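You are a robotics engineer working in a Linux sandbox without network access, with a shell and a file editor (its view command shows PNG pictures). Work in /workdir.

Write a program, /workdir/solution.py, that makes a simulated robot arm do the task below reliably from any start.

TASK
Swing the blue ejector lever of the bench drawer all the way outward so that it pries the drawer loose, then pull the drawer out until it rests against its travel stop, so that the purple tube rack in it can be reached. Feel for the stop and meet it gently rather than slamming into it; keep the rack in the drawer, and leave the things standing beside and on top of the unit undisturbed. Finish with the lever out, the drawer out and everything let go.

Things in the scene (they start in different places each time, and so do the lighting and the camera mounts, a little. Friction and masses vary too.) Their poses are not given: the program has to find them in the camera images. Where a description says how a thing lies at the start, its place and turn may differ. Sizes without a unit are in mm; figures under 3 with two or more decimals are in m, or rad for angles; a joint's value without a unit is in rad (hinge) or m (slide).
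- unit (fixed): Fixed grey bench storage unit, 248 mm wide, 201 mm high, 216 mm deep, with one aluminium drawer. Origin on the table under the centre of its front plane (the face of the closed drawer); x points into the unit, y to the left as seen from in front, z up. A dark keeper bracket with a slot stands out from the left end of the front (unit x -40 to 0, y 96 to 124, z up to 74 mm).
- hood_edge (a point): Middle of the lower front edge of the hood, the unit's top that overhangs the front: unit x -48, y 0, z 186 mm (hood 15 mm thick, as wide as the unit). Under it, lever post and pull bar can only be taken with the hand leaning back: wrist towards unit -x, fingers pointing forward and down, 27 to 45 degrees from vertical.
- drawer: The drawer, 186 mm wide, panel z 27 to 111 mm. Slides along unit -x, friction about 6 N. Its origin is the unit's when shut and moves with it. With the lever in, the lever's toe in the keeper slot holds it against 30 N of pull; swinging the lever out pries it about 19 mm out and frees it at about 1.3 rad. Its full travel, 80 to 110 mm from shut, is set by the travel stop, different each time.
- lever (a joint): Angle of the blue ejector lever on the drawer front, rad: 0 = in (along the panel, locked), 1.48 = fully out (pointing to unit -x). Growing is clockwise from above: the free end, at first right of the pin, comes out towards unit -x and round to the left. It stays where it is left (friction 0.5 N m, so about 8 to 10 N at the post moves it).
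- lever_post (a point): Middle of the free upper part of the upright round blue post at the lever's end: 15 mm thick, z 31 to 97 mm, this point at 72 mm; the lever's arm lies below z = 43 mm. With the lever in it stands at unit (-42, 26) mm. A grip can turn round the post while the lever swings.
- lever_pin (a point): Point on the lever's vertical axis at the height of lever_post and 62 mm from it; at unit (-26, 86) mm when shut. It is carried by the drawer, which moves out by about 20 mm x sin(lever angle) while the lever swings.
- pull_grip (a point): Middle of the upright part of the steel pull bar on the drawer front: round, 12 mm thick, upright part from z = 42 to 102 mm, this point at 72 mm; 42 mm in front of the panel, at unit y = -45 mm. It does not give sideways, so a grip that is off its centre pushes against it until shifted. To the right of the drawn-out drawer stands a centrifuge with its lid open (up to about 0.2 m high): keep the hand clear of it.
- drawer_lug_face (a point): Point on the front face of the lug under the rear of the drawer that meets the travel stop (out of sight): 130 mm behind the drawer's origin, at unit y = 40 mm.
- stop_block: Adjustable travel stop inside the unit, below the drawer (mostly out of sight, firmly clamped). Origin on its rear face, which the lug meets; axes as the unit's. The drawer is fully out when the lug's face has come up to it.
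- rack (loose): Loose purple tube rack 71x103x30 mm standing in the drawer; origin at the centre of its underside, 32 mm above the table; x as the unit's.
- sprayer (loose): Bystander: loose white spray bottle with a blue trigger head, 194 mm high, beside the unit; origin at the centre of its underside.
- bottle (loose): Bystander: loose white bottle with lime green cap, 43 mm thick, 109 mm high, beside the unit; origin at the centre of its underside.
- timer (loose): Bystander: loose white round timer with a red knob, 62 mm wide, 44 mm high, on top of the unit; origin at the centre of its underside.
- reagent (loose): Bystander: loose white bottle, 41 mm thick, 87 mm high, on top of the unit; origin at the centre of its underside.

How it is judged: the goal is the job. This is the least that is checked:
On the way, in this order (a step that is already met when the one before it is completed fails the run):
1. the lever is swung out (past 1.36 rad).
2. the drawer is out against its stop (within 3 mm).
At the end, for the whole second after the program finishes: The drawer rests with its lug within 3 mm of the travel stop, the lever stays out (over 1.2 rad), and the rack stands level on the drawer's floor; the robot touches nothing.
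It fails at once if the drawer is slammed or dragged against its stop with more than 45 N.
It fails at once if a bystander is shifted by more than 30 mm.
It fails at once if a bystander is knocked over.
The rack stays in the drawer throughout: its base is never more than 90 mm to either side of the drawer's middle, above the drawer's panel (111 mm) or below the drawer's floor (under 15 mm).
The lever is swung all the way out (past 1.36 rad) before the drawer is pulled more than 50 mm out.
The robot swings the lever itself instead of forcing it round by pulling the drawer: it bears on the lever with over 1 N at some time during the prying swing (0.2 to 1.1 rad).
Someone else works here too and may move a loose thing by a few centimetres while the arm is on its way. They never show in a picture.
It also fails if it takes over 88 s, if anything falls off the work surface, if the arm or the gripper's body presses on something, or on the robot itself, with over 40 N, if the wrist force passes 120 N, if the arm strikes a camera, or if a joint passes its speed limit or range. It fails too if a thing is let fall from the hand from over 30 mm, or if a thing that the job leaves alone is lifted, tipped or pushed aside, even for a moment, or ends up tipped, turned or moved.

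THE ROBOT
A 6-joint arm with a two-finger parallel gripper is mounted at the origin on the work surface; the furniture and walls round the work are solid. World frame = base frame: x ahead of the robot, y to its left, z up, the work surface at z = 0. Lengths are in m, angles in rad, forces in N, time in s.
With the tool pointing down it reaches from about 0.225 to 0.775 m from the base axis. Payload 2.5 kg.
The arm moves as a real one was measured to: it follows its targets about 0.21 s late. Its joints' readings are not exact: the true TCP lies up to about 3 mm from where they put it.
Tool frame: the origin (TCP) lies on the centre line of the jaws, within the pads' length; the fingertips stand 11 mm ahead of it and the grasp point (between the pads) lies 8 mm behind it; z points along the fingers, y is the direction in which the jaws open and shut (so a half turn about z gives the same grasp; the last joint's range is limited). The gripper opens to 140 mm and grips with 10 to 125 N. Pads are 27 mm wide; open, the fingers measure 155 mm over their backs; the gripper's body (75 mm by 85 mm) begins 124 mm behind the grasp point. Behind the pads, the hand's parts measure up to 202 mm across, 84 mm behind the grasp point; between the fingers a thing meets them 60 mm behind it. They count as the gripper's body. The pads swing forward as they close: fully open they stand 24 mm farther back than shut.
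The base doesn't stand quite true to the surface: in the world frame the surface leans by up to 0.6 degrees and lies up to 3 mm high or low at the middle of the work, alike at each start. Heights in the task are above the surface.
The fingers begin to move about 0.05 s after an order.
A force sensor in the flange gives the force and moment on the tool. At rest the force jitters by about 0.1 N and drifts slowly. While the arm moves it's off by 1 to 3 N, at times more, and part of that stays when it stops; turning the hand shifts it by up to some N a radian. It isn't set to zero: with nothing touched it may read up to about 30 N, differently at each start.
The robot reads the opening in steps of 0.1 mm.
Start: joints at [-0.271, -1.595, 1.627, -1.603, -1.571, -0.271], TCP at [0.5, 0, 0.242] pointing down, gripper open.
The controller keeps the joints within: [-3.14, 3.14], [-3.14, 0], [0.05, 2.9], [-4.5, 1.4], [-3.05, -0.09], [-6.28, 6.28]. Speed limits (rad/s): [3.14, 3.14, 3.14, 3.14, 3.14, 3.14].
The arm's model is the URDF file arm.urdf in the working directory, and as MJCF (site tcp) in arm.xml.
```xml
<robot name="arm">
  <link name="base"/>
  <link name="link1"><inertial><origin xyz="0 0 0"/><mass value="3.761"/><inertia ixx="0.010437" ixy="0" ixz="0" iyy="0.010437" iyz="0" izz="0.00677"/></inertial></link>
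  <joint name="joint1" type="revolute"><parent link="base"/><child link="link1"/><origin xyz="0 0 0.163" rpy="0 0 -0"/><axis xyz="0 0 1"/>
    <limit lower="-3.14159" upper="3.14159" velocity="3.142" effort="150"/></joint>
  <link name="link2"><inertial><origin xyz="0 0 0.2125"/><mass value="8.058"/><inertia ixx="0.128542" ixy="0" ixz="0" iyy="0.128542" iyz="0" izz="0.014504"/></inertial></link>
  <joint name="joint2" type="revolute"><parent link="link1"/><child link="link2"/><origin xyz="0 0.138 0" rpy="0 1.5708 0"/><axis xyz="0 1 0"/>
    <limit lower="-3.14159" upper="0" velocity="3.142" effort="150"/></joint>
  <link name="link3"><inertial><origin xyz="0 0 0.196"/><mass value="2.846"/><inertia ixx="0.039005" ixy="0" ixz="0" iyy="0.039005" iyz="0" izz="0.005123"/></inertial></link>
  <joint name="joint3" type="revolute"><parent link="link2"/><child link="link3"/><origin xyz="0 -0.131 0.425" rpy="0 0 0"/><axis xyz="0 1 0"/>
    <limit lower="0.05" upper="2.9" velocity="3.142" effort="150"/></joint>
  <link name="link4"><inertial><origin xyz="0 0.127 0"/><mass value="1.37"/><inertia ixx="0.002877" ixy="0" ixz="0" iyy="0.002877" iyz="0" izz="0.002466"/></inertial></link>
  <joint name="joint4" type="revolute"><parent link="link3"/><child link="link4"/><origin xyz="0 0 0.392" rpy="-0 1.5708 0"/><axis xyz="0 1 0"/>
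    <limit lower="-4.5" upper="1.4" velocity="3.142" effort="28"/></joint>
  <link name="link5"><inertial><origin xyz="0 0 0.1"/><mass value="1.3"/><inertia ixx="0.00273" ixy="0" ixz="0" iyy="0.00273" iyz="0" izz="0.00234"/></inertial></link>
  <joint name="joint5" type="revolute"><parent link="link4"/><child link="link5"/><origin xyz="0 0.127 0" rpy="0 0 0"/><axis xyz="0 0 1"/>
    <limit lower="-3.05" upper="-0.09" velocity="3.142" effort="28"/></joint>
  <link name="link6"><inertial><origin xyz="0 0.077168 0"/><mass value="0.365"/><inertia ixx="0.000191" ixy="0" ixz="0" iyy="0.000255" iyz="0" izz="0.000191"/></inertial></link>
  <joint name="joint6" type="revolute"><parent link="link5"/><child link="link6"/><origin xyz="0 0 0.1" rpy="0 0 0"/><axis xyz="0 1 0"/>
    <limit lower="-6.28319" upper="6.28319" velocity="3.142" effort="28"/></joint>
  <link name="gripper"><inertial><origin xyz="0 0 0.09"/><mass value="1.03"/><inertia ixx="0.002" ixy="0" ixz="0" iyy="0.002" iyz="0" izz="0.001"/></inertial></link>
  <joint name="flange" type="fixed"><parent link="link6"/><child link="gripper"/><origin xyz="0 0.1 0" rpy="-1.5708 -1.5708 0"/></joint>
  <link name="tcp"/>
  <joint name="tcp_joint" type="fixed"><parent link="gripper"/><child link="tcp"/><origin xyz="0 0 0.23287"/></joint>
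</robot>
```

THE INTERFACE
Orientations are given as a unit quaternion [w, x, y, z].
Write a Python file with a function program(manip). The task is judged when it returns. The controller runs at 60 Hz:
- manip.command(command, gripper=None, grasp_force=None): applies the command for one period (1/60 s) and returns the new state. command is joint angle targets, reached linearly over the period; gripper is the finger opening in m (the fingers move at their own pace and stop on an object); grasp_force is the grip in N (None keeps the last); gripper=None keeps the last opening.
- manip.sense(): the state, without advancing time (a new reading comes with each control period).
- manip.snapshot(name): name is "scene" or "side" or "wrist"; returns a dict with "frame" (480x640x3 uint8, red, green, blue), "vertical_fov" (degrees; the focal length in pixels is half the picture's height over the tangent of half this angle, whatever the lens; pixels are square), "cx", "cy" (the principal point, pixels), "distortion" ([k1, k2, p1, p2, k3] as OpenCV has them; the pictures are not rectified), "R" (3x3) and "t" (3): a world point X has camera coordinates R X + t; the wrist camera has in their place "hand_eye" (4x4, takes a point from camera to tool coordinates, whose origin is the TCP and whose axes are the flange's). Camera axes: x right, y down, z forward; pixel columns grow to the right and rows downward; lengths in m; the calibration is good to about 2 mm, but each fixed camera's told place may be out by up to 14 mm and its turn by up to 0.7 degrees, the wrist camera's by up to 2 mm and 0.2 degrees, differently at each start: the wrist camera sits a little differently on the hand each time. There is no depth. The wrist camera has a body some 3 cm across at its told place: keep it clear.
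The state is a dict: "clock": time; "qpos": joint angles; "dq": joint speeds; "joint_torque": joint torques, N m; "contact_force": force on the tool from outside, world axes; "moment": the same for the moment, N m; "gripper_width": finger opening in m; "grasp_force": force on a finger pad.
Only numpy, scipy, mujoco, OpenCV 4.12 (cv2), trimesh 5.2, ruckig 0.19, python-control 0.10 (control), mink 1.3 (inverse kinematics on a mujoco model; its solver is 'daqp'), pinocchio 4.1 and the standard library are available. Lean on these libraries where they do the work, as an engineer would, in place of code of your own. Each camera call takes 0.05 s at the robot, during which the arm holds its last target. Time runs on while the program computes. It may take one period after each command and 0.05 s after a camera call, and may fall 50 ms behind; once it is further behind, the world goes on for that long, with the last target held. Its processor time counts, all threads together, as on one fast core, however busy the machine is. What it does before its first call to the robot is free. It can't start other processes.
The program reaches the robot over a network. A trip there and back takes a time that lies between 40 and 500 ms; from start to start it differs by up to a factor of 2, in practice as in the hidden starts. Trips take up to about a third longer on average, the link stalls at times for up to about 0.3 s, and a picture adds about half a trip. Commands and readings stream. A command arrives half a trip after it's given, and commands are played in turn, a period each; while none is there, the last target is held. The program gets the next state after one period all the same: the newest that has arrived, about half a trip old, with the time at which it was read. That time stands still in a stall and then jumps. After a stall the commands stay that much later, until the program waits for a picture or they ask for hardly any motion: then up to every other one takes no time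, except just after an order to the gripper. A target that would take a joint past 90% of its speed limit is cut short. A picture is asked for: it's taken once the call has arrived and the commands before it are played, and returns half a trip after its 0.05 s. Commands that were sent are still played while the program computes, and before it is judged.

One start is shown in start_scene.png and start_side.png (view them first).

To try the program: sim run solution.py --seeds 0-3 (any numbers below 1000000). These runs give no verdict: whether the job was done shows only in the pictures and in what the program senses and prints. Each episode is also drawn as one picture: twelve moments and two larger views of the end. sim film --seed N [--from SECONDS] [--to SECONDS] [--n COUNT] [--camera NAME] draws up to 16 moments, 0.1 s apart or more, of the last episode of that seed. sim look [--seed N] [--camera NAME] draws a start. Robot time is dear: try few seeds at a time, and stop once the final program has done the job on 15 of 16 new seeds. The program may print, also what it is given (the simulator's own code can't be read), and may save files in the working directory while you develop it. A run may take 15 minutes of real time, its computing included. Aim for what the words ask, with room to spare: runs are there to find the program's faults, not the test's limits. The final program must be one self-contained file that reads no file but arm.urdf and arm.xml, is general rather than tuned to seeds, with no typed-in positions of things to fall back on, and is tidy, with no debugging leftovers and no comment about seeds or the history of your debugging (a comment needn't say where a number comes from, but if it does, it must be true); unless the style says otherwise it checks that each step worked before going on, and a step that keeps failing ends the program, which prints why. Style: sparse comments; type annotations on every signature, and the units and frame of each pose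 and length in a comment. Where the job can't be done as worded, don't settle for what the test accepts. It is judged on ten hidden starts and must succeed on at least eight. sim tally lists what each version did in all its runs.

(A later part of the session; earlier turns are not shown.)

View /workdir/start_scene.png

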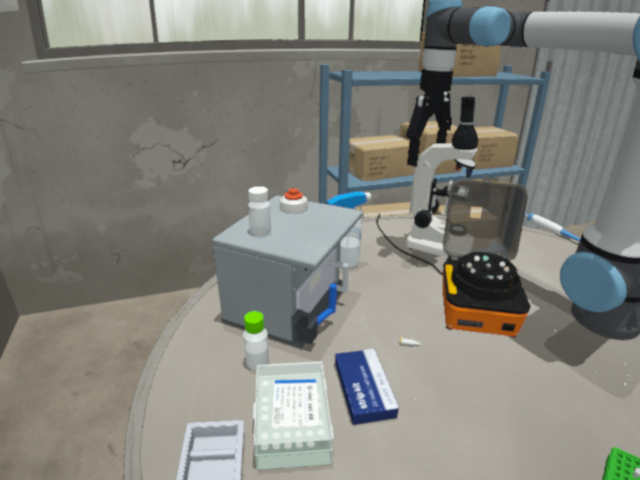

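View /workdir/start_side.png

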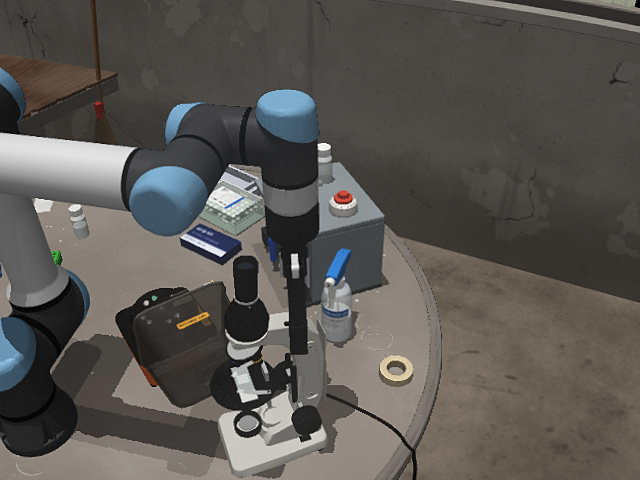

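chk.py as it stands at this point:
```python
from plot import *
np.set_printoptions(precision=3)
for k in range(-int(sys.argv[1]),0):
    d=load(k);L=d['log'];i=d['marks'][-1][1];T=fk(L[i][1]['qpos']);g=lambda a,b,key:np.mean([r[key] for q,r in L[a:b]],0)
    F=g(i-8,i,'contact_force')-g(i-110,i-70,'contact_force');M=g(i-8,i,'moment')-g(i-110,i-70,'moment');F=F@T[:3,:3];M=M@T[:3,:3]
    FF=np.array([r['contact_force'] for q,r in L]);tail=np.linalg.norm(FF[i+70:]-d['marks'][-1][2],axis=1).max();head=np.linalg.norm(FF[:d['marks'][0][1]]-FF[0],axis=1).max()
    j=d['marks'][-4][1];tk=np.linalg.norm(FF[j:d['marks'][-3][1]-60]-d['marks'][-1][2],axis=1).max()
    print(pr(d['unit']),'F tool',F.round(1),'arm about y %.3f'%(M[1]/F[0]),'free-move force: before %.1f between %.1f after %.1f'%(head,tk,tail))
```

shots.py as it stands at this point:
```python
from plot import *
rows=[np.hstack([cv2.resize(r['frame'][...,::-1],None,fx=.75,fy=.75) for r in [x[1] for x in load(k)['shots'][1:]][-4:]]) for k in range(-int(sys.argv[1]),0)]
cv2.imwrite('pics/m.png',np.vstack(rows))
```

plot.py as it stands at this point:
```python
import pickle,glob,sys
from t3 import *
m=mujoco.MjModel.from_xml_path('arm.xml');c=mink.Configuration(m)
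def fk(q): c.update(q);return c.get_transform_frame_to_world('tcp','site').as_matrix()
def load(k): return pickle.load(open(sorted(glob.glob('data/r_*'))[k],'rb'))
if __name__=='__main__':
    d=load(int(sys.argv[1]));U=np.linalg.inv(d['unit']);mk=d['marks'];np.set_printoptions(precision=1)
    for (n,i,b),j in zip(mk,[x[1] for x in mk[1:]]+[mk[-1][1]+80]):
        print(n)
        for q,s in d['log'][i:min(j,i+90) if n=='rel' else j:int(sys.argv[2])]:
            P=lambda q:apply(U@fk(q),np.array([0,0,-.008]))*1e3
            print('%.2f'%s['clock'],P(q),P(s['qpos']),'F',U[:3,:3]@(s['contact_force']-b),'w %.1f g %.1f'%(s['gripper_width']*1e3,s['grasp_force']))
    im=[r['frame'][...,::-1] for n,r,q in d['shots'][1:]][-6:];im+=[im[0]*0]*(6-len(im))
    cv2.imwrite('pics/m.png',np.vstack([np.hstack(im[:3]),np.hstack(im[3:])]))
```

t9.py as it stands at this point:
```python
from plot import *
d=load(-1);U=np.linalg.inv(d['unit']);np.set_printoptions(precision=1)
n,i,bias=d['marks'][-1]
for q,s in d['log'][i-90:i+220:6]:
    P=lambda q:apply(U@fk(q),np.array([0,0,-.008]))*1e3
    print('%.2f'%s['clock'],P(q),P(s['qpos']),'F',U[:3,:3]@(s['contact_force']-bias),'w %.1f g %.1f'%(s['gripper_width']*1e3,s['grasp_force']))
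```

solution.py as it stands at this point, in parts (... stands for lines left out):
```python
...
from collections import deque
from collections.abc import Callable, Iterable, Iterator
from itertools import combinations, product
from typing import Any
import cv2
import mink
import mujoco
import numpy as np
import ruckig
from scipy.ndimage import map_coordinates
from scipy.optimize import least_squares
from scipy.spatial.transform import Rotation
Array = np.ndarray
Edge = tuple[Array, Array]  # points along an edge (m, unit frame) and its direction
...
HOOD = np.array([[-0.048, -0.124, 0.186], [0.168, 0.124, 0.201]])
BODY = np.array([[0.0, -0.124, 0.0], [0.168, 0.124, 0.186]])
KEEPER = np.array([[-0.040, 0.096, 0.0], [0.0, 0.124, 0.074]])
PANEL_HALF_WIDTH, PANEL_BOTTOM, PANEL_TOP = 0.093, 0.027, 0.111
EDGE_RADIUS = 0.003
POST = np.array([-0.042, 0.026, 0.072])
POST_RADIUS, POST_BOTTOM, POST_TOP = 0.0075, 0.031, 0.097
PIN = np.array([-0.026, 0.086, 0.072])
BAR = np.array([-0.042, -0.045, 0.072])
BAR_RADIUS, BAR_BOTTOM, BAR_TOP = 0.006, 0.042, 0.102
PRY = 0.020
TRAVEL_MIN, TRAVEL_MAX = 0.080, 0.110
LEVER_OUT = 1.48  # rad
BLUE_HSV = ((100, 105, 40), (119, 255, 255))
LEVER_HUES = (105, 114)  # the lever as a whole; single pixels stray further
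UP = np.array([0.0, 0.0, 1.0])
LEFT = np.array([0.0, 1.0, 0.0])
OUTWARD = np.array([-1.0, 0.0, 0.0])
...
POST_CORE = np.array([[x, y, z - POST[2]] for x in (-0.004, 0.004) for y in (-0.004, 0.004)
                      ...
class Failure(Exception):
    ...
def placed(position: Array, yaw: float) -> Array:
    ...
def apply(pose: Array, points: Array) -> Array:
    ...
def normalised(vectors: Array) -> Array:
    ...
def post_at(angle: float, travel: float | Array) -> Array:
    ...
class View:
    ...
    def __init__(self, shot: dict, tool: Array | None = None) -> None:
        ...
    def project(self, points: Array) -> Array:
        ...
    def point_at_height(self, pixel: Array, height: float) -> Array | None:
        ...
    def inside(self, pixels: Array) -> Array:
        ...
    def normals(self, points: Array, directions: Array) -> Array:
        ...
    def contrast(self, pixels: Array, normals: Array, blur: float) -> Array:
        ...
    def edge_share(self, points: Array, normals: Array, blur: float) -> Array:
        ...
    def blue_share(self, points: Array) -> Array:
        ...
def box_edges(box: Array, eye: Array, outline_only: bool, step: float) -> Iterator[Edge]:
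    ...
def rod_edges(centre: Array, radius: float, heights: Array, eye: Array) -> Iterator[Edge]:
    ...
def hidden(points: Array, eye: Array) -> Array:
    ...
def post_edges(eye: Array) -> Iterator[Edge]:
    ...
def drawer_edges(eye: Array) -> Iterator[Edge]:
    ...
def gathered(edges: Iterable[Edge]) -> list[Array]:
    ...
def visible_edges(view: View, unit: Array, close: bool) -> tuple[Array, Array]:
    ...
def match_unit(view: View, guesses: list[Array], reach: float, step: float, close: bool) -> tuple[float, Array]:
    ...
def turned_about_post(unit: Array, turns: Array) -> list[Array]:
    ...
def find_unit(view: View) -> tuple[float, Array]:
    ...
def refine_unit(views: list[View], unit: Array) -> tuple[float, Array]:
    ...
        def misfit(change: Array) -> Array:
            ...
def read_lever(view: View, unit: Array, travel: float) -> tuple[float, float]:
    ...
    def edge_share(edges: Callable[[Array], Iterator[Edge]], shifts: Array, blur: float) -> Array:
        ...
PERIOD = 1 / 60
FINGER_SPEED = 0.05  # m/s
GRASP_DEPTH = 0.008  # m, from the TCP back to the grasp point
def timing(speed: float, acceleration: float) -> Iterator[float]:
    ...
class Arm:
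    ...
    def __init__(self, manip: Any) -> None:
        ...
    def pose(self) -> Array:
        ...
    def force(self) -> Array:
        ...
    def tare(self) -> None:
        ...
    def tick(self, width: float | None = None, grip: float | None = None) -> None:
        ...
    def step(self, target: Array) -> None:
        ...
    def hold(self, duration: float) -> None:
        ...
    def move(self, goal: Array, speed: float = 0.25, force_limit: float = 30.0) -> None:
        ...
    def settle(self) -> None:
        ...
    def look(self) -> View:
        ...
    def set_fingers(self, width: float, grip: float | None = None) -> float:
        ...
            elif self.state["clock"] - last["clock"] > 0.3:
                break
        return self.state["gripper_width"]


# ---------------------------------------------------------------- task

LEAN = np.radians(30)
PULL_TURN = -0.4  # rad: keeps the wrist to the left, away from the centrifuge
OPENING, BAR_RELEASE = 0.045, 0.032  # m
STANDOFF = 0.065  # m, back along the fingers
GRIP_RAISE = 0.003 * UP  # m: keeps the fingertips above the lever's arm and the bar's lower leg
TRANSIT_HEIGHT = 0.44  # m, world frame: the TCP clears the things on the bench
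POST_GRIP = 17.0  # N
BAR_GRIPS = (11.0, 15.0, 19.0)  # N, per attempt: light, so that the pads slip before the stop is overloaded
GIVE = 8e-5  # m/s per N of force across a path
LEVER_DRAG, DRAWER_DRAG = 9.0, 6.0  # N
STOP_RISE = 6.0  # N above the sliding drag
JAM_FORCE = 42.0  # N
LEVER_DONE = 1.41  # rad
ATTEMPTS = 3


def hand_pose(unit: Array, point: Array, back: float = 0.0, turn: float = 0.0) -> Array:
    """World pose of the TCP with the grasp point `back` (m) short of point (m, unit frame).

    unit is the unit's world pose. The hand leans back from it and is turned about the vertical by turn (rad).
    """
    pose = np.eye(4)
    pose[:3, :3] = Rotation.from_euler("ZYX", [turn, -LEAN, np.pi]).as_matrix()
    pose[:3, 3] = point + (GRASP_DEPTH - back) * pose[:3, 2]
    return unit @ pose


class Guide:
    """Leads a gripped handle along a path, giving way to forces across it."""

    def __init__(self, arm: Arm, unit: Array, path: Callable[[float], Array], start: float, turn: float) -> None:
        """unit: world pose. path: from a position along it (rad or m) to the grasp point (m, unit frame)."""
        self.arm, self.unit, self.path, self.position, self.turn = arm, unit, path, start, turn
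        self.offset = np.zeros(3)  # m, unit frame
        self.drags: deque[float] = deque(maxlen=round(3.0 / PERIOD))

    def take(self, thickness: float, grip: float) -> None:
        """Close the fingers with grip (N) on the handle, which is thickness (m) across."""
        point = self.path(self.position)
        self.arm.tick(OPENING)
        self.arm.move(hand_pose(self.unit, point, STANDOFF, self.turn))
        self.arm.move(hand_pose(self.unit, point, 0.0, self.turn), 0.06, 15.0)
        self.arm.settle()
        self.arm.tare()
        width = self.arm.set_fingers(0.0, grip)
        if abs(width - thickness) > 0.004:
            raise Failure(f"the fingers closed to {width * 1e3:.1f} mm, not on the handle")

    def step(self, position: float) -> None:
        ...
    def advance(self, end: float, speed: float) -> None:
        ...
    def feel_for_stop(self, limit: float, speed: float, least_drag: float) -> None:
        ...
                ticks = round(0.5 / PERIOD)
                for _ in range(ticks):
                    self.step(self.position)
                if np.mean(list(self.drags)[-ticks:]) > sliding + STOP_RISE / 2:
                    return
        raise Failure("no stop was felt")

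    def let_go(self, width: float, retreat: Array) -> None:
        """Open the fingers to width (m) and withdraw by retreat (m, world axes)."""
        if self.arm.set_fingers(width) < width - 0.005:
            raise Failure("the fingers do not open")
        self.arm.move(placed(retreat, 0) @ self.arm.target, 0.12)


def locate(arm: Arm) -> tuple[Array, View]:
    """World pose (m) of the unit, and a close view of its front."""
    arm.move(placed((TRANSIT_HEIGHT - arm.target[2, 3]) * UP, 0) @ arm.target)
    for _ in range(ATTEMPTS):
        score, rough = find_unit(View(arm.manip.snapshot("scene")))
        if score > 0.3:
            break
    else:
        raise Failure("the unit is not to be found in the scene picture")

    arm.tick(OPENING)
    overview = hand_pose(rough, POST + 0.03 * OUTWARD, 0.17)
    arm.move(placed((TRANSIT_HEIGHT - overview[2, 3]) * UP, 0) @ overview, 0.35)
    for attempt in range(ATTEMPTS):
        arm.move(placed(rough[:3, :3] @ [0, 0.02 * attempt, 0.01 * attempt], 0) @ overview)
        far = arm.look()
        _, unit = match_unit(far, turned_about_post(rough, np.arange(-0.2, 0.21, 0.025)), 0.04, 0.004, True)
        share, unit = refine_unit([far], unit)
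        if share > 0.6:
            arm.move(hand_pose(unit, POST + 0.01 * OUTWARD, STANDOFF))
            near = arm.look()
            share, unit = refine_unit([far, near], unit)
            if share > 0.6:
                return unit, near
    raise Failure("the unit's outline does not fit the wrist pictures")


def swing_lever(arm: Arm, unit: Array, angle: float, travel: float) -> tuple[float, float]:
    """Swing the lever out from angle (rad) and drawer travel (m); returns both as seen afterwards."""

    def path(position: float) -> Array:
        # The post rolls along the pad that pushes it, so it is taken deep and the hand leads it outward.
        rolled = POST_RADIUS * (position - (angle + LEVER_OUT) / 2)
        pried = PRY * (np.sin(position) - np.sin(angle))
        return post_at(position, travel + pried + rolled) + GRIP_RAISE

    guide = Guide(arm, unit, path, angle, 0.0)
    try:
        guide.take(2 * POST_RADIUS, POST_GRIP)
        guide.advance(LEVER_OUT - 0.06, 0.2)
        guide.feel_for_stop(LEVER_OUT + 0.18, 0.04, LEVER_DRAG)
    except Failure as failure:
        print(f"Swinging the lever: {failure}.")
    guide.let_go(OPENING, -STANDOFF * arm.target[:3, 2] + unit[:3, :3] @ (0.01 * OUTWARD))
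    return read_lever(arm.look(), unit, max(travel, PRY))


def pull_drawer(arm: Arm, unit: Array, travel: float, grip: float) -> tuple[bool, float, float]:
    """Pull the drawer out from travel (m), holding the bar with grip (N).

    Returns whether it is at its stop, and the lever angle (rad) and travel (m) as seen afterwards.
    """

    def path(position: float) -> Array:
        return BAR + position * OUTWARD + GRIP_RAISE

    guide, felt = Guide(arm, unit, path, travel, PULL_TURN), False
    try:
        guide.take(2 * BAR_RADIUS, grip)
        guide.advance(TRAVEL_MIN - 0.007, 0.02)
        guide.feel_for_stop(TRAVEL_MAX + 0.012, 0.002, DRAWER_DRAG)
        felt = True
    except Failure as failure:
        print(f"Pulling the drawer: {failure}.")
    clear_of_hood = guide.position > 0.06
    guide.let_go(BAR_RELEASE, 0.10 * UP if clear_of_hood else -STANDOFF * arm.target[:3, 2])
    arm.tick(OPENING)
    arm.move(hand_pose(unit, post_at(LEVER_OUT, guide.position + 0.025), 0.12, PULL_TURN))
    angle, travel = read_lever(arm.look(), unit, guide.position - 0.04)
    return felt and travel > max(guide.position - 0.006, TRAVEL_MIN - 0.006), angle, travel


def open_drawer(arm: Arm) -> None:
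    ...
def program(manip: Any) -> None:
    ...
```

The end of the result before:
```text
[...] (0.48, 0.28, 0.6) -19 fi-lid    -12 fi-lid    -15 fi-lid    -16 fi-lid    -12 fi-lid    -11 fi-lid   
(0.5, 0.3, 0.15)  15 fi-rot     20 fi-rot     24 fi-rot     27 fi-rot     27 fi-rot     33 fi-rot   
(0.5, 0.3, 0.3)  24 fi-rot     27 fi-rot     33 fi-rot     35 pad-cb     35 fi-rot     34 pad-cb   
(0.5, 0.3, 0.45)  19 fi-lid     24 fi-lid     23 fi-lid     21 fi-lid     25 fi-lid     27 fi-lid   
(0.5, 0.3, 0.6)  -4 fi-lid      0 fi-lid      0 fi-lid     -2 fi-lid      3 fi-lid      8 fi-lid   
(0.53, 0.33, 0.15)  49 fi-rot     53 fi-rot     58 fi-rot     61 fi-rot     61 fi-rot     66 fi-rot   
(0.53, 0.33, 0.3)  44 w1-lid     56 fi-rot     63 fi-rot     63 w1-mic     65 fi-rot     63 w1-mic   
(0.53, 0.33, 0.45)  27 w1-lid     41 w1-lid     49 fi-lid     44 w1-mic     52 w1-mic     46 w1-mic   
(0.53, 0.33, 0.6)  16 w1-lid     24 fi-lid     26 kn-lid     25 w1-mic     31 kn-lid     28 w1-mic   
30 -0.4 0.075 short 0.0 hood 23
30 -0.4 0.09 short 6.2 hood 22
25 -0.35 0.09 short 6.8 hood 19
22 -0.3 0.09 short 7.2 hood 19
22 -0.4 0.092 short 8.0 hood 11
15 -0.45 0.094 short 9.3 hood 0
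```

```bash
cd /workdir; python - <<'E'
s=open('solution.py').read()
def rep(a,b):
    global s
    assert s.count(a)==1,a
    s=s.replace(a,b)
rep('''LEAN = np.radians(30)
PULL_TURN = -0.4  # rad: keeps the wrist to the left, away from the centrifuge
''','''Posture = tuple[float, float]  # the hand's lean back from the unit and its turn about the vertical (rad)
POST_POSTURE = (np.radians(30), 0.0)
BAR_POSTURE = (np.radians(25), -0.4)  # steep and with the wrist to the left, to clear the centrifuge
CHECK_POSTURE = (np.radians(30), -0.4)
# Grasp points: m, unit axes, from POST and BAR.
POST_HOLD = 0.003 * UP
BAR_HOLD = np.array([-0.008, 0.0034, 0.022])  # high above the centrifuge, and short of the bar's upper leg
''')
rep("GRIP_RAISE = 0.003 * UP  # m: keeps the fingertips above the lever's arm and the bar's lower leg\n","")
rep("back: float = 0.0, turn: float = 0.0) -> Array:","back: float, posture: Posture = POST_POSTURE) -> Array:")
rep('''    """World pose of the TCP with the grasp point `back` (m) short of point (m, unit frame).

    unit is the unit's world pose. The hand leans back from it and is turned about the vertical by turn (rad).
    """
''','''    """World pose of the TCP with the grasp point `back` (m) short of point (m, unit frame); unit is a world pose."""
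    lean, turn = posture
''')
rep("[turn, -LEAN, np.pi]","[turn, -lean, np.pi]")
rep("start: float, turn: float) -> None:","start: float, posture: Posture) -> None:")
rep("self.position, self.turn = arm, unit, path, start, turn","self.position, self.posture = arm, unit, path, start, posture")
s=s.replace("self.turn)","self.posture)")
rep("rolled) + GRIP_RAISE","rolled) + POST_HOLD");rep("OUTWARD + GRIP_RAISE","OUTWARD + BAR_HOLD")
rep("path, angle, 0.0)","path, angle, POST_POSTURE)");rep("travel, PULL_TURN)","travel, BAR_POSTURE)");rep("0.12, PULL_TURN)","0.12, CHECK_POSTURE)")
i=s.index("    def let_go");j=s.index("\n\ndef locate")
s=s[:i]+'''    def let_go(self, width: float, retreat: Array) -> bool:
        """Open the fingers to width (m) and withdraw by retreat (m, world axes); returns whether the hand was free."""
        opening = self.arm.set_fingers(width)
        if opening < 2 * POST_RADIUS + 0.003:
            raise Failure("the fingers do not open")
        free = opening > width - 0.003 and np.linalg.norm(self.arm.force()) < 8.0
        self.arm.move(placed(retreat, 0) @ self.arm.target, 0.12, JAM_FORCE)
        return bool(free)
'''+s[j:]
rep('''    guide.let_go(BAR_RELEASE, 0.10 * UP if clear_of_hood else -STANDOFF * arm.target[:3, 2])
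''','''    if not guide.let_go(BAR_RELEASE, 0.09 * UP if clear_of_hood else -STANDOFF * arm.target[:3, 2]):
        print("Pulling the drawer: the hand was against something other than the bar.")
        felt = False
''')
open('solution.py','w').write(s)
E
awk 'length>120' solution.py; cat solution.py dev.py > try.py; sim run try.py --seeds 100,22,27; python chk.py 3; python shots.py 3
```

View /workdir/pics/m.png

```text
seed 100: stopped at 66.60 s: the force at the wrist passed 120 N (66.6 s, 1.32 s of it while the program computed)
  peaks (forces smoothed over 0.04 s; joint_speed as a share of its limit): {'wrist_N': 127.8, 'joint_speed': 0.29}
  printed:
    find_unit 0.57 [ 0.4788  0.3179 -0.      0.2639]
    refine_unit 0.93 [ 0.4597  0.3255 -0.005   0.2222]
    refine_unit 0.89 [ 0.4595  0.3253 -0.0048  0.2216]
    read_lever [0.008  0.0011]
       take t 13.6 pos 0.0080 peak 11.2 w 14.3 drag 0.0 [0. 0. 0.]
       advance t 21.4 pos 1.4200 peak 13.9 w 14.0 drag 10.8 [ 0.8  0.8 -0.2]
       feel_for_stop t 25.0 pos 1.5413 peak 23.6 w 14.0 drag 10.8 [1.2 0.8 0.7]
       let_go t 26.9 pos 1.5413 peak 23.2 w 45.0 drag 10.8 [1.2 0.8 0.7]
    read_lever [1.464  0.0188]
       take t 32.8 pos 0.0188 peak 18.6 w 11.1 drag 0.0 [0. 0. 0.]
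       advance t 36.4 pos 0.0730 peak 16.5 w 11.1 drag 6.5 [ 0.   2.1 -0.6]
       feel_for_stop t 56.3 pos 0.1118 peak 23.8 w 11.1 drag 6.1 [ 0.  2. -1.]
       let_go t 60.9 pos 0.1118 peak 27.6 w 32.0 drag 6.1 [ 0.  2. -1.]
    Pulling the drawer: the hand was against something other than the bar.
    read_lever [1.47   0.1102]
       take t 66.5 pos 0.1102 peak 3.7 w 45.0 drag 0.0 [0. 0. 0.]
seed 22: ran (54.26 s, 1.46 s of it while the program computed)
  peaks (forces smoothed over 0.04 s; joint_speed as a share of its limit): {'wrist_N': 22.39, 'joint_speed': 0.33}
  printed:
    find_unit 0.49 [ 0.4568  0.2968 -0.      0.4532]
    refine_unit 0.91 [ 0.4764  0.2816 -0.0058  0.4515]
    refine_unit 0.86 [ 0.4759  0.2813 -0.0049  0.4517]
    read_lever [0.002 0.001]
       take t 13.6 pos 0.0020 peak 11.9 w 14.3 drag 0.0 [0. 0. 0.]
       advance t 21.5 pos 1.4200 peak 15.3 w 14.0 drag 11.4 [ 1.   1.2 -0.7]
       feel_for_stop t 25.2 pos 1.5467 peak 22.5 w 14.0 drag 11.2 [1.3 1.2 0.1]
       let_go t 27.1 pos 1.5467 peak 22.6 w 45.0 drag 11.2 [1.3 1.2 0.1]
    read_lever [1.472  0.0188]
       take t 32.9 pos 0.0188 peak 15.8 w 11.3 drag 0.0 [0. 0. 0.]
       advance t 36.5 pos 0.0730 peak 12.5 w 11.3 drag 6.7 [ 0.   1.7 -0.4]
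       feel_for_stop t 48.2 pos 0.0955 peak 20.1 w 11.2 drag 6.4 [ 0.   1.9 -0.9]
       let_go t 50.1 pos 0.0955 peak 19.5 w 32.0 drag 6.4 [ 0.   1.9 -0.9]
    read_lever [1.488  0.0959]
    Done: the lever is at 1.49 rad and the drawer at its stop, 96 mm out.
seed 27: stopped at 65.30 s: the force at the wrist passed 120 N (65.3 s, 1.23 s of it while the program computed)
  peaks (forces smoothed over 0.04 s; joint_speed as a share of its limit): {'wrist_N': 127.63, 'joint_speed': 0.34}
  printed:
    find_unit 0.47 [ 0.4788  0.2928 -0.      0.3474]
    refine_unit 0.90 [ 0.4798  0.2758 -0.0056  0.3296]
    refine_unit 0.86 [ 0.4793  0.2756 -0.0044  0.3288]
    read_lever [-0.006  0.001]
       take t 13.6 pos -0.0060 peak 21.4 w 14.3 drag 0.0 [0. 0. 0.]
       advance t 21.5 pos 1.4200 peak 20.0 w 14.2 drag 11.0 [ 1.3  2.4 -0.4]
       feel_for_stop t 25.2 pos 1.5480 peak 23.5 w 14.0 drag 11.1 [1.6 2.4 0.4]
       let_go t 27.2 pos 1.5480 peak 23.5 w 45.0 drag 11.1 [1.6 2.4 0.4]
    read_lever [1.464  0.0193]
       take t 33.2 pos 0.0193 peak 21.0 w 11.5 drag 0.0 [0. 0. 0.]
       advance t 36.8 pos 0.0730 peak 19.0 w 11.5 drag 7.0 [ 0.   2.7 -0.4]
       feel_for_stop t 54.9 pos 0.1083 peak 25.1 w 11.5 drag 6.8 [ 0.   2.9 -1. ]
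       let_go t 59.5 pos 0.1083 peak 34.2 w 32.0 drag 6.8 [ 0.   2.9 -1. ]
    Pulling the drawer: the hand was against something other than the bar.
    read_lever [1.472  0.1091]
       take t 65.2 pos 0.1091 peak 4.1 w 45.0 drag 0.0 [0. 0. 0.]
seed 22 drawn, picture: /workdir/pics/film_21_22.png
seed 27 drawn, picture: /workdir/pics/film_21_27.png
seed 100 drawn, picture: /workdir/pics/film_21_100.png
3 run
[ 0.476  0.281 -0.005  0.452] F tool [ 7.2 -3.5 11.6] arm about y 0.316 free-move force: before 3.8 between 3.1 after 3.6
[ 0.459  0.325 -0.005  0.222] F tool [-0.6 -0.1 -0.4] arm about y 0.317 free-move force: before 4.4 between 16.5 after 2.9
[ 0.479  0.276 -0.004  0.329] F tool [ 0.  -0.2  0.2] arm about y -8.187 free-move force: before 6.6 between 19.0 after 4.1
```

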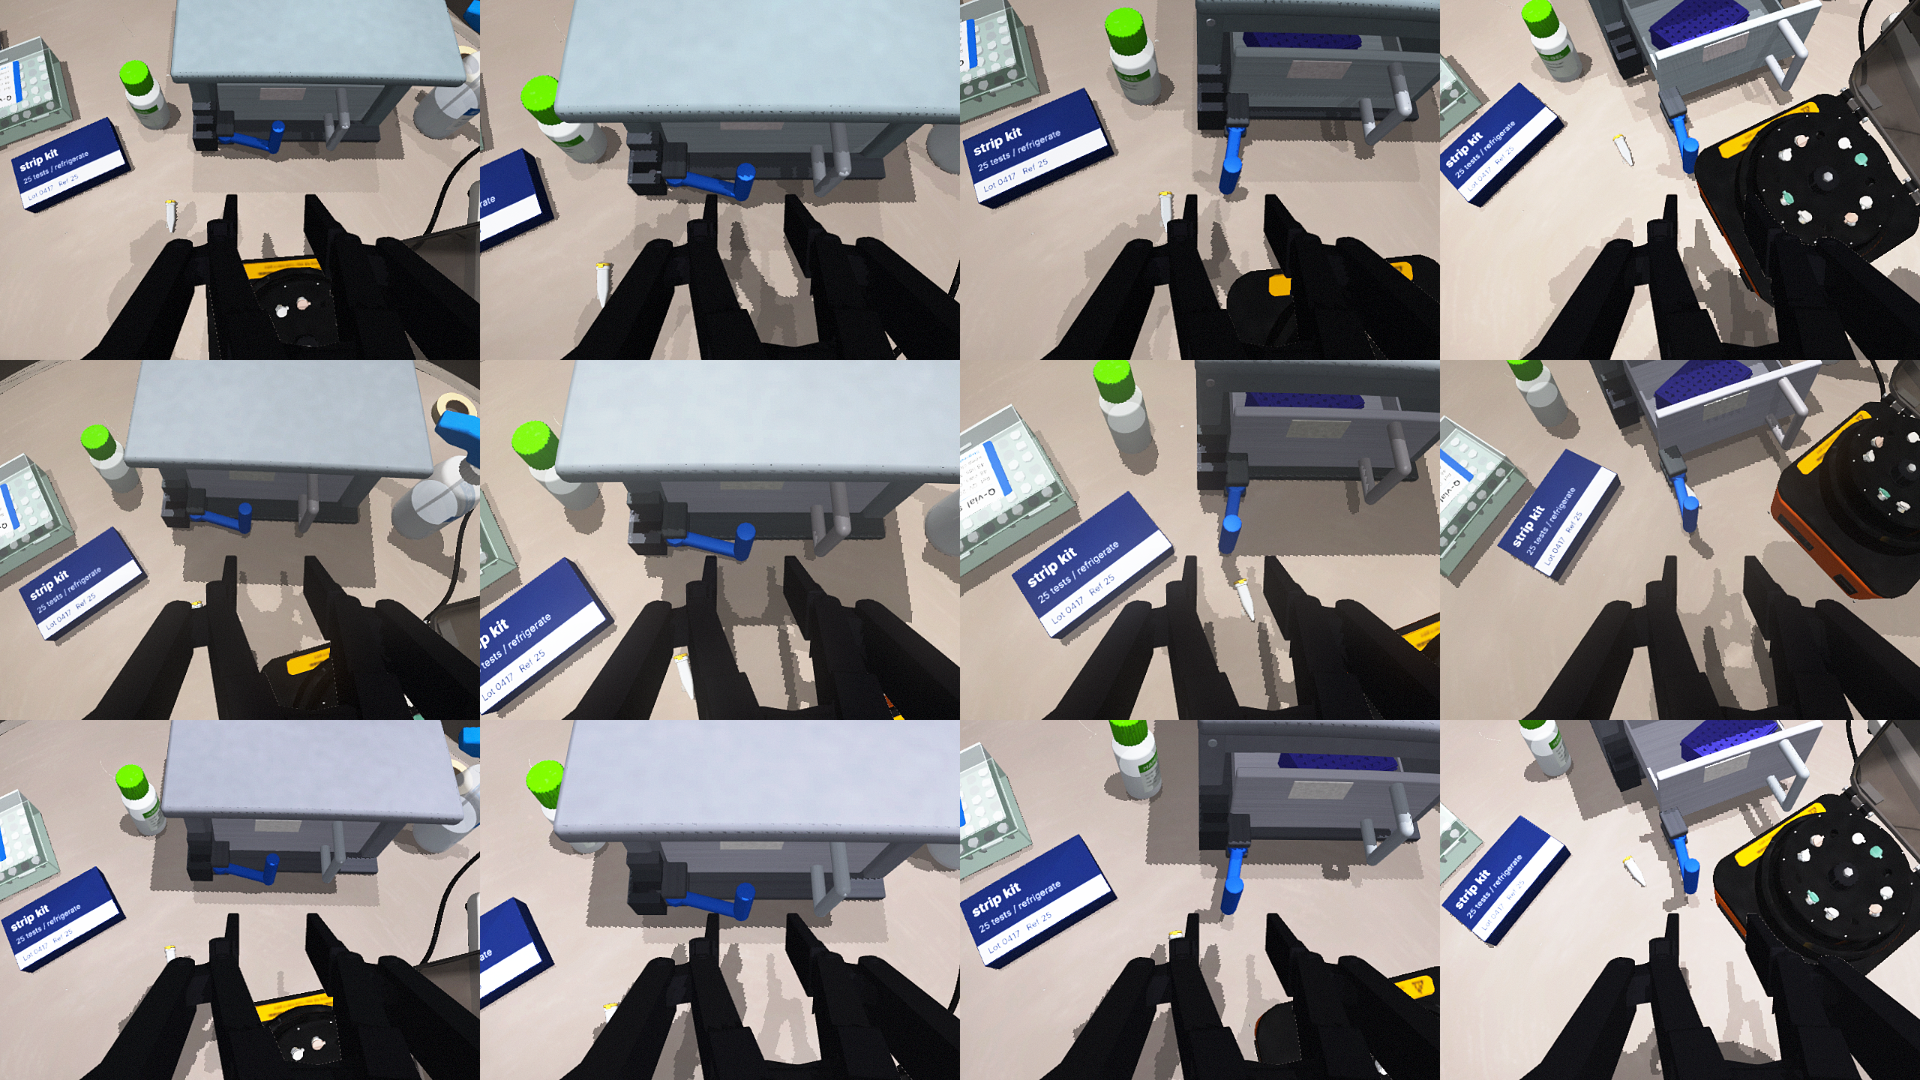

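```bash
cd /workdir; cat > t9.py <<'E'
from plot import *
np.set_printoptions(precision=1)
for k in (-2,-1):
    d=load(k);U=np.linalg.inv(d['unit']);L=d['log']
    n,i,bias=d['marks'][7];m0=np.mean([s['moment'] for q,s in L[i-150:i-100]],0);f0=np.mean([s['contact_force'] for q,s in L[i-150:i-100]],0)
    m0=np.mean([s['moment'] for q,s in L[i+270:i+275]],0)
    m0=np.mean([s['moment'] for q,s in L[d['marks'][5][1]-80:d['marks'][5][1]-65]],0)
    for q,s in L[i-60:i+80:7]+L[i+190:i+290:12]+L[-14::2]:
        T=fk(s['qpos']);P=lambda q:apply(U@fk(q),np.array([0,0,-.008]))*1e3;F=s['contact_force']-bias
        print('%.2f'%s['clock'],P(s['qpos']),'F',U[:3,:3]@F,'w %.1f g %.1f'%(s['gripper_width']*1e3,s['grasp_force']),'tool F',F@T[:3,:3],'M',((s['moment']-m0)@T[:3,:3])*10, 'W',T[:3,3]*1e3)
    print()
E
python t9.py
```

View /workdir/pics/film_21_27.png

```text
55.32 [-159.5  -39.6   94. ] F [ 6.1 -0.5  0.1] w 11.1 g 11.5 tool F [ 5.2 -1.9  2.4] M [ 7.2 16.8 -0.4] W [316. 251.  82.]
55.43 [-159.7  -39.7   94. ] F [ 6.  -0.   0.3] w 11.1 g 11.5 tool F [ 5.1 -2.3  2.1] M [ 7.1 16.9 -0.5] W [315.8 250.9  82. ]
55.55 [-159.9  -39.6   94. ] F [5.9 0.  0.3] w 11.1 g 11.5 tool F [ 5.1 -2.3  2. ] M [ 7.1 16.6 -0.5] W [315.5 250.9  82. ]
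55.67 [-160.2  -39.6   94. ] F [ 7.5 -0.1 -1.2] w 11.1 g 11.4 tool F [ 5.8 -2.8  4.1] M [ 9.3 19.4 -0.6] W [315.3 250.8  82. ]
55.78 [-160.3  -39.6   94.1] F [13.7  0.2 -5.9] w 11.1 g 10.9 tool F [ 8.8 -5.6 10.7] M [17.4 28.3 -0.8] W [315.2 250.8  82. ]
55.90 [-160.4  -39.7   94. ] F [18.4  0.3 -9.3] w 11.1 g 10.6 tool F [11.3 -7.4 15.6] M [23.7 35.3 -1. ] W [315.1 250.7  82. ]
56.02 [-160.5  -39.6   94.1] F [ 20.5   1.1 -11.1] w 11.1 g 10.6 tool F [12.  -9.  17.9] M [27.9 39.4 -0.9] W [314.9 250.7  82.1]
56.13 [-160.7  -39.6   94.1] F [ 21.    0.8 -10.8] w 11.1 g 10.5 tool F [12.6 -8.9 17.8] M [29.4 41.  -0.8] W [314.8 250.7  82.1]
56.25 [-160.7  -39.6   94.1] F [ 21.    1.  -10.5] w 11.1 g 10.6 tool F [12.7 -9.1 17.6] M [29.7 41.4 -0.9] W [314.8 250.7  82.1]
56.37 [-160.7  -39.6   94.1] F [20.6  0.8 -9.2] w 11.1 g 10.7 tool F [13.  -8.7 16.3] M [28.4 41.  -0.8] W [314.7 250.7  82. ]
56.48 [-160.7  -39.6   94.1] F [18.6  0.9 -7.4] w 11.1 g 10.8 tool F [12.1 -8.1 13.8] M [26.4 39.7 -0.8] W [314.8 250.7  82. ]
56.60 [-160.9  -39.5   93.9] F [0.9 0.6 0.8] w 12.4 g 0.5 tool F [ 0.8 -0.9 -0.5] M [ 3.4  3.1 -0. ] W [314.6 250.8  81.9]
56.72 [-161.7  -39.4   93.2] F [ 3.2  3.7 -1. ] w 17.8 g 1.6 tool F [ 1.  -4.6  1.5] M [14.3  3.2  0.3] W [313.8 250.7  81.2]
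56.83 [-161.2  -38.6   93.7] F [ 9.9 11.  -2.6] w 23.4 g 5.3 tool F [  3.3 -14.    4.5] M [46.2 10.8  1. ] W [314.1 251.6  81.6]
56.95 [-160.7  -37.9   94.1] F [15.6 15.9 -5.5] w 27.7 g 8.3 tool F [  5.  -20.7   8.5] M [70.3 18.2  1.2] W [314.4 252.5  82.1]
57.07 [-160.7  -37.9   94.1] F [15.3 16.  -5.5] w 27.7 g 8.3 tool F [  4.8 -20.6   8.5] M [70.1 18.4  1.2] W [314.4 252.5  82.1]
57.17 [-160.7  -37.9   94.1] F [15.4 15.8 -5.7] w 27.7 g 8.3 tool F [  4.8 -20.5   8.7] M [70.  18.3  1.3] W [314.4 252.5  82.1]
57.29 [-160.7  -37.9   94.1] F [15.3 16.  -5.8] w 27.7 g 8.3 tool F [  4.7 -20.7   8.7] M [70.  18.4  1.3] W [314.4 252.5  82.1]
57.42 [-160.7  -37.9   94.1] F [15.5 16.1 -5.8] w 27.7 g 8.3 tool F [  4.7 -20.8   8.8] M [70.2 18.5  1.3] W [314.4 252.5  82.1]
57.52 [-160.7  -37.8   94.1] F [15.3 15.9 -5.5] w 27.7 g 8.3 tool F [  4.8 -20.6   8.5] M [70.  18.3  1.2] W [314.4 252.5  82.1]
59.48 [-160.7  -37.8   94.2] F [15.7 15.8 -5.8] w 27.7 g 8.3 tool F [  5.  -20.6   8.9] M [70.1 18.4  1.3] W [314.4 252.5  82.1]
59.68 [-160.7  -37.8   94.1] F [15.6 16.2 -5.7] w 27.7 g 8.3 tool F [  4.8 -20.9   8.7] M [70.1 18.3  1.3] W [314.4 252.5  82. ]
59.88 [-160.7  -37.9   94.1] F [15.4 15.7 -5.6] w 27.7 g 8.3 tool F [  5.  -20.4   8.6] M [70.  18.5  1.2] W [314.4 252.5  82.1]
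60.08 [-160.7  -37.8   94.1] F [15.6 16.  -6.4] w 27.7 g 8.4 tool F [  4.7 -20.7   9.4] M [70.6 18.5  1.4] W [314.4 252.5  82.1]
60.27 [-160.7  -38.2   96.7] F [ 21.2  13.4 -11.4] w 30.8 g 9.5 tool F [  8.1 -20.6  16.5] M [69.6 31.   0.3] W [314.4 252.2  84.6]
60.48 [-161.7  -39.6  109.7] F [ 0.3  0.9 -0.4] w 32.0 g 0.0 tool F [-0.2 -0.9  0.3] M [-0.  -0.4 -0. ] W [313.7 250.5  97.7]
60.68 [-161.5  -39.5  132.7] F [ 0.3  0.6 -0. ] w 32.0 g 0.0 tool F [ 0.  -0.6  0. ] M [0.  0.  0.2] W [313.9 250.7 120.6]
60.88 [-161.5  -39.5  156.2] F [-0.3  1.2 -1. ] w 32.0 g 0.0 tool F [-1.1 -1.   0.6] M [-0.   0.1  0. ] W [314.  250.7 144.2]
61.08 [-161.5  -39.5  175.1] F [-0.8  0.2 -0.1] w 32.0 g 0.0 tool F [-0.8  0.1 -0.3] M [0.1 0.2 0.1] W [313.9 250.7 163. ]
66.28 [-169.5  -37.6  115.8] F [-0.4  0.7 -0.6] w 45.0 g 0.0 tool F [-0.8 -0.5  0.3] M [ 0.  -0.1 -0. ] W [305.7 250.8 103.8]
66.32 [-168.7  -37.9  114. ] F [-0.7  0.6 -0.8] w 45.0 g 0.0 tool F [-1.2 -0.2  0.3] M [ 0.1 -0.   0.1] W [306.5 250.6 102. ]
66.35 [-168.   -38.2  112.2] F [-0.7  0.3 -0.5] w 45.0 g 0.0 tool F [-1.   0.   0.1] M [-0.  -0.1  0. ] W [307.3 250.4 100.2]
66.38 [-167.4  -38.5  111. ] F [-0.2  1.2 -1.1] w 45.0 g 0.0 tool F [-1.1 -1.1  0.8] M [0.  0.  0.1] W [307.9 250.4  98.9]
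66.42 [-166.5  -38.9  108.8] F [-0.6  0.4 -0.3] w 45.0 g 0.0 tool F [-0.8 -0.2 -0.1] M [0.1 0.1 0. ] W [308.9 250.2  96.7]
66.45 [-165.7  -39.2  107. ] F [-0.3  1.3 -0.6] w 45.0 g 0.0 tool F [-1.  -1.1  0.2] M [0.1 0.  0.1] W [309.7 250.   95. ]
66.48 [-165.   -39.5  105.3] F [-0.4  0.5  0.2] w 45.0 g 0.0 tool F [-0.4 -0.3 -0.4] M [ 0.  -0.1 -0. ] W [310.5 249.9  93.2]

53.92 [-155.9  -38.7   94.1] F [ 7.1 -0.  -0.8] w 11.5 g 10.9 tool F [ 5.6 -2.8  3.5] M [ 7.7 18.1 -1.1] W [347.6 188.4  82.4]
54.04 [-156.1  -38.7   94.1] F [ 8.1  0.2 -1.5] w 11.5 g 11.3 tool F [ 6.1 -3.3  4.5] M [ 8.8 19.9 -1.2] W [347.4 188.4  82.4]
54.16 [-156.3  -38.7   94.1] F [ 9.5 -0.2 -2.6] w 11.5 g 11.9 tool F [ 6.8 -3.5  6.1] M [10.  22.5 -1.3] W [347.2 188.3  82.4]
54.28 [-156.5  -38.7   94.1] F [11.6 -0.5 -4.2] w 11.5 g 12.8 tool F [ 8.1 -4.   8.4] M [12.1 26.1 -1.4] W [347.  188.2  82.5]
54.39 [-156.7  -38.7   94.1] F [14.  -1.  -5.7] w 11.5 g 13.8 tool F [ 9.6 -4.6 10.8] M [13.9 30.  -1.4] W [346.8 188.2  82.4]
54.51 [-156.9  -38.7   94.1] F [16.5 -1.7 -7.5] w 11.5 g 15.1 tool F [11.2 -4.9 13.5] M [16.2 34.7 -1.6] W [346.7 188.1  82.5]
54.63 [-157.1  -38.7   94.1] F [18.9 -1.8 -9.4] w 11.5 g 16.5 tool F [12.4 -5.7 16.2] M [18.9 40.  -1.8] W [346.5 188.   82.5]
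54.75 [-157.2  -38.7   94.1] F [ 21.4  -1.9 -11.1] w 11.5 g 17.7 tool F [13.8 -6.6 18.8] M [21.1 44.7 -1.8] W [346.3 188.   82.5]
54.86 [-157.3  -38.7   94.1] F [ 22.3  -1.8 -11.5] w 11.5 g 18.1 tool F [14.3 -7.  19.5] M [22.2 46.8 -2. ] W [346.3 188.   82.5]
54.98 [-157.3  -38.7   94.1] F [ 21.8  -2.  -10.4] w 11.5 g 18.2 tool F [14.5 -6.6 18.3] M [22.3 46.4 -1.9] W [346.3 188.   82.4]
55.09 [-157.3  -38.7   94. ] F [20.5 -1.5 -8.8] w 11.5 g 18.4 tool F [13.8 -6.6 16.3] M [21.6 44.7 -1.9] W [346.3 188.   82.4]
55.21 [-157.3  -38.7   94. ] F [20.1 -0.2 -8.6] w 11.7 g 15.3 tool F [13.1 -7.6 15.7] M [25.7 43.6 -1.7] W [346.3 188.   82.4]
55.33 [-156.9  -37.7   94.1] F [ 26.6  10.6 -10.2] w 17.0 g 11.0 tool F [ 14.1 -20.1  18. ] M [69.6 47.3  0.3] W [346.3 189.1  82.5]
55.44 [-156.7  -37.2   94.2] F [ 27.6  10.9 -11.5] w 18.1 g 11.2 tool F [ 14.3 -20.6  19.5] M [71.5 48.4  0.1] W [346.3 189.6  82.5]
55.57 [-156.8  -37.2   94.1] F [ 27.5  10.7 -11.5] w 18.2 g 11.2 tool F [ 14.3 -20.5  19.6] M [71.4 48.2  0.1] W [346.3 189.6  82.5]
55.67 [-156.7  -37.3   94.1] F [ 27.6  11.  -11.3] w 18.2 g 11.2 tool F [ 14.3 -20.8  19.4] M [71.4 48.3  0.2] W [346.3 189.6  82.5]
55.80 [-156.7  -37.2   94.2] F [ 27.4  10.9 -11.1] w 18.2 g 11.2 tool F [ 14.3 -20.6  19.1] M [71.4 48.3  0.2] W [346.3 189.6  82.5]
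55.92 [-156.7  -37.2   94.2] F [ 27.4  10.6 -11.1] w 18.2 g 11.2 tool F [ 14.4 -20.4  19.1] M [71.4 48.3  0.1] W [346.3 189.6  82.5]
56.02 [-156.7  -37.2   94.1] F [ 27.5  11.  -11.4] w 18.2 g 11.2 tool F [ 14.2 -20.7  19.4] M [71.4 48.3  0.2] W [346.3 189.6  82.5]
56.14 [-156.7  -37.2   94.1] F [ 27.5  11.  -11.1] w 18.2 g 11.2 tool F [ 14.3 -20.8  19.2] M [71.4 48.3  0.2] W [346.3 189.6  82.5]
58.09 [-156.7  -37.2   94.2] F [ 27.7  11.  -11.1] w 18.2 g 11.2 tool F [ 14.5 -20.8  19.2] M [71.5 48.4  0.2] W [346.3 189.6  82.5]
58.29 [-156.7  -37.2   94.2] F [ 27.6  10.7 -11.2] w 18.2 g 11.2 tool F [ 14.4 -20.5  19.3] M [71.5 48.3  0.2] W [346.3 189.6  82.5]
58.50 [-156.8  -37.2   94.1] F [ 27.6  10.9 -11.3] w 18.2 g 11.2 tool F [ 14.4 -20.7  19.3] M [71.4 48.3  0.1] W [346.3 189.6  82.5]
58.70 [-156.7  -37.2   94.2] F [ 28.   10.7 -11.9] w 18.2 g 11.3 tool F [ 14.5 -20.6  20.1] M [71.8 48.4  0.1] W [346.3 189.6  82.5]
58.89 [-157.   -37.2   96.5] F [ 26.5  11.1 -13.7] w 20.1 g 10.4 tool F [ 12.3 -20.5  21.1] M [71.4 42.7  0.4] W [346.  189.5  84.8]
59.09 [-158.2  -38.6  109.6] F [ 1.  -0.2 -1.4] w 32.0 g 0.0 tool F [ 0.3 -0.2  1.7] M [-0.2 -0.2 -0. ] W [345.4 187.7  98. ]
59.28 [-158.   -38.8  130.7] F [ 1.8 -0.2  0. ] w 32.0 g 0.0 tool F [ 1.6 -0.5  0.7] M [ 0.   0.1 -0.1] W [345.6 187.7 119. ]
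59.48 [-157.9  -38.8  154.2] F [ 0.1 -0.3 -0.5] w 32.0 g 0.0 tool F [-0.1  0.2  0.6] M [-0.2 -0.1  0.1] W [345.7 187.7 142.6]
59.69 [-158.   -38.7  174.4] F [ 0.6 -0.2 -0.8] w 32.0 g 0.0 tool F [ 0.2 -0.   1. ] M [ 0.1  0.3 -0. ] W [345.6 187.7 162.8]
64.97 [-168.8  -37.5  116.8] F [ 0.6  0.6 -0.3] w 45.0 g 0.0 tool F [ 0.2 -0.8  0.5] M [ 0.1  0.  -0.1] W [335.  185.4 105.1]
65.00 [-168.   -37.8  115. ] F [-0.   0.3 -0.5] w 45.0 g 0.0 tool F [-0.3 -0.2  0.4] M [-0.  -0.1  0.1] W [335.8 185.4 103.3]
65.03 [-167.2  -38.1  113.1] F [ 0.3 -1.  -0.1] w 45.0 g 0.0 tool F [0.6 0.8 0.4] M [ 0.2  0.2 -0. ] W [336.7 185.3 101.5]
65.07 [-166.4  -38.5  111.3] F [ 0.6 -0.6  0.6] w 45.0 g 0.0 tool F [ 1.   0.3 -0.3] M [-0.1  0.1 -0. ] W [337.5 185.2  99.7]
65.10 [-165.7  -38.8  109.5] F [ 0.9  0.2 -0.2] w 45.0 g 0.0 tool F [ 0.6 -0.5  0.5] M [ 0.1 -0.  -0. ] W [338.3 185.2  97.8]
65.12 [-165.1  -39.   108.2] F [ 0.6 -0.8 -0. ] w 45.0 g 0.0 tool F [0.8 0.5 0.4] M [-0.1 -0.1  0. ] W [339.  185.1  96.5]
65.17 [-164.1  -39.4  105.9] F [ 0.7 -0.2 -0.6] w 45.0 g 0.0 tool F [ 0.4 -0.1  0.8] M [ 0. -0.  0.] W [340.  185.   94.2]
```

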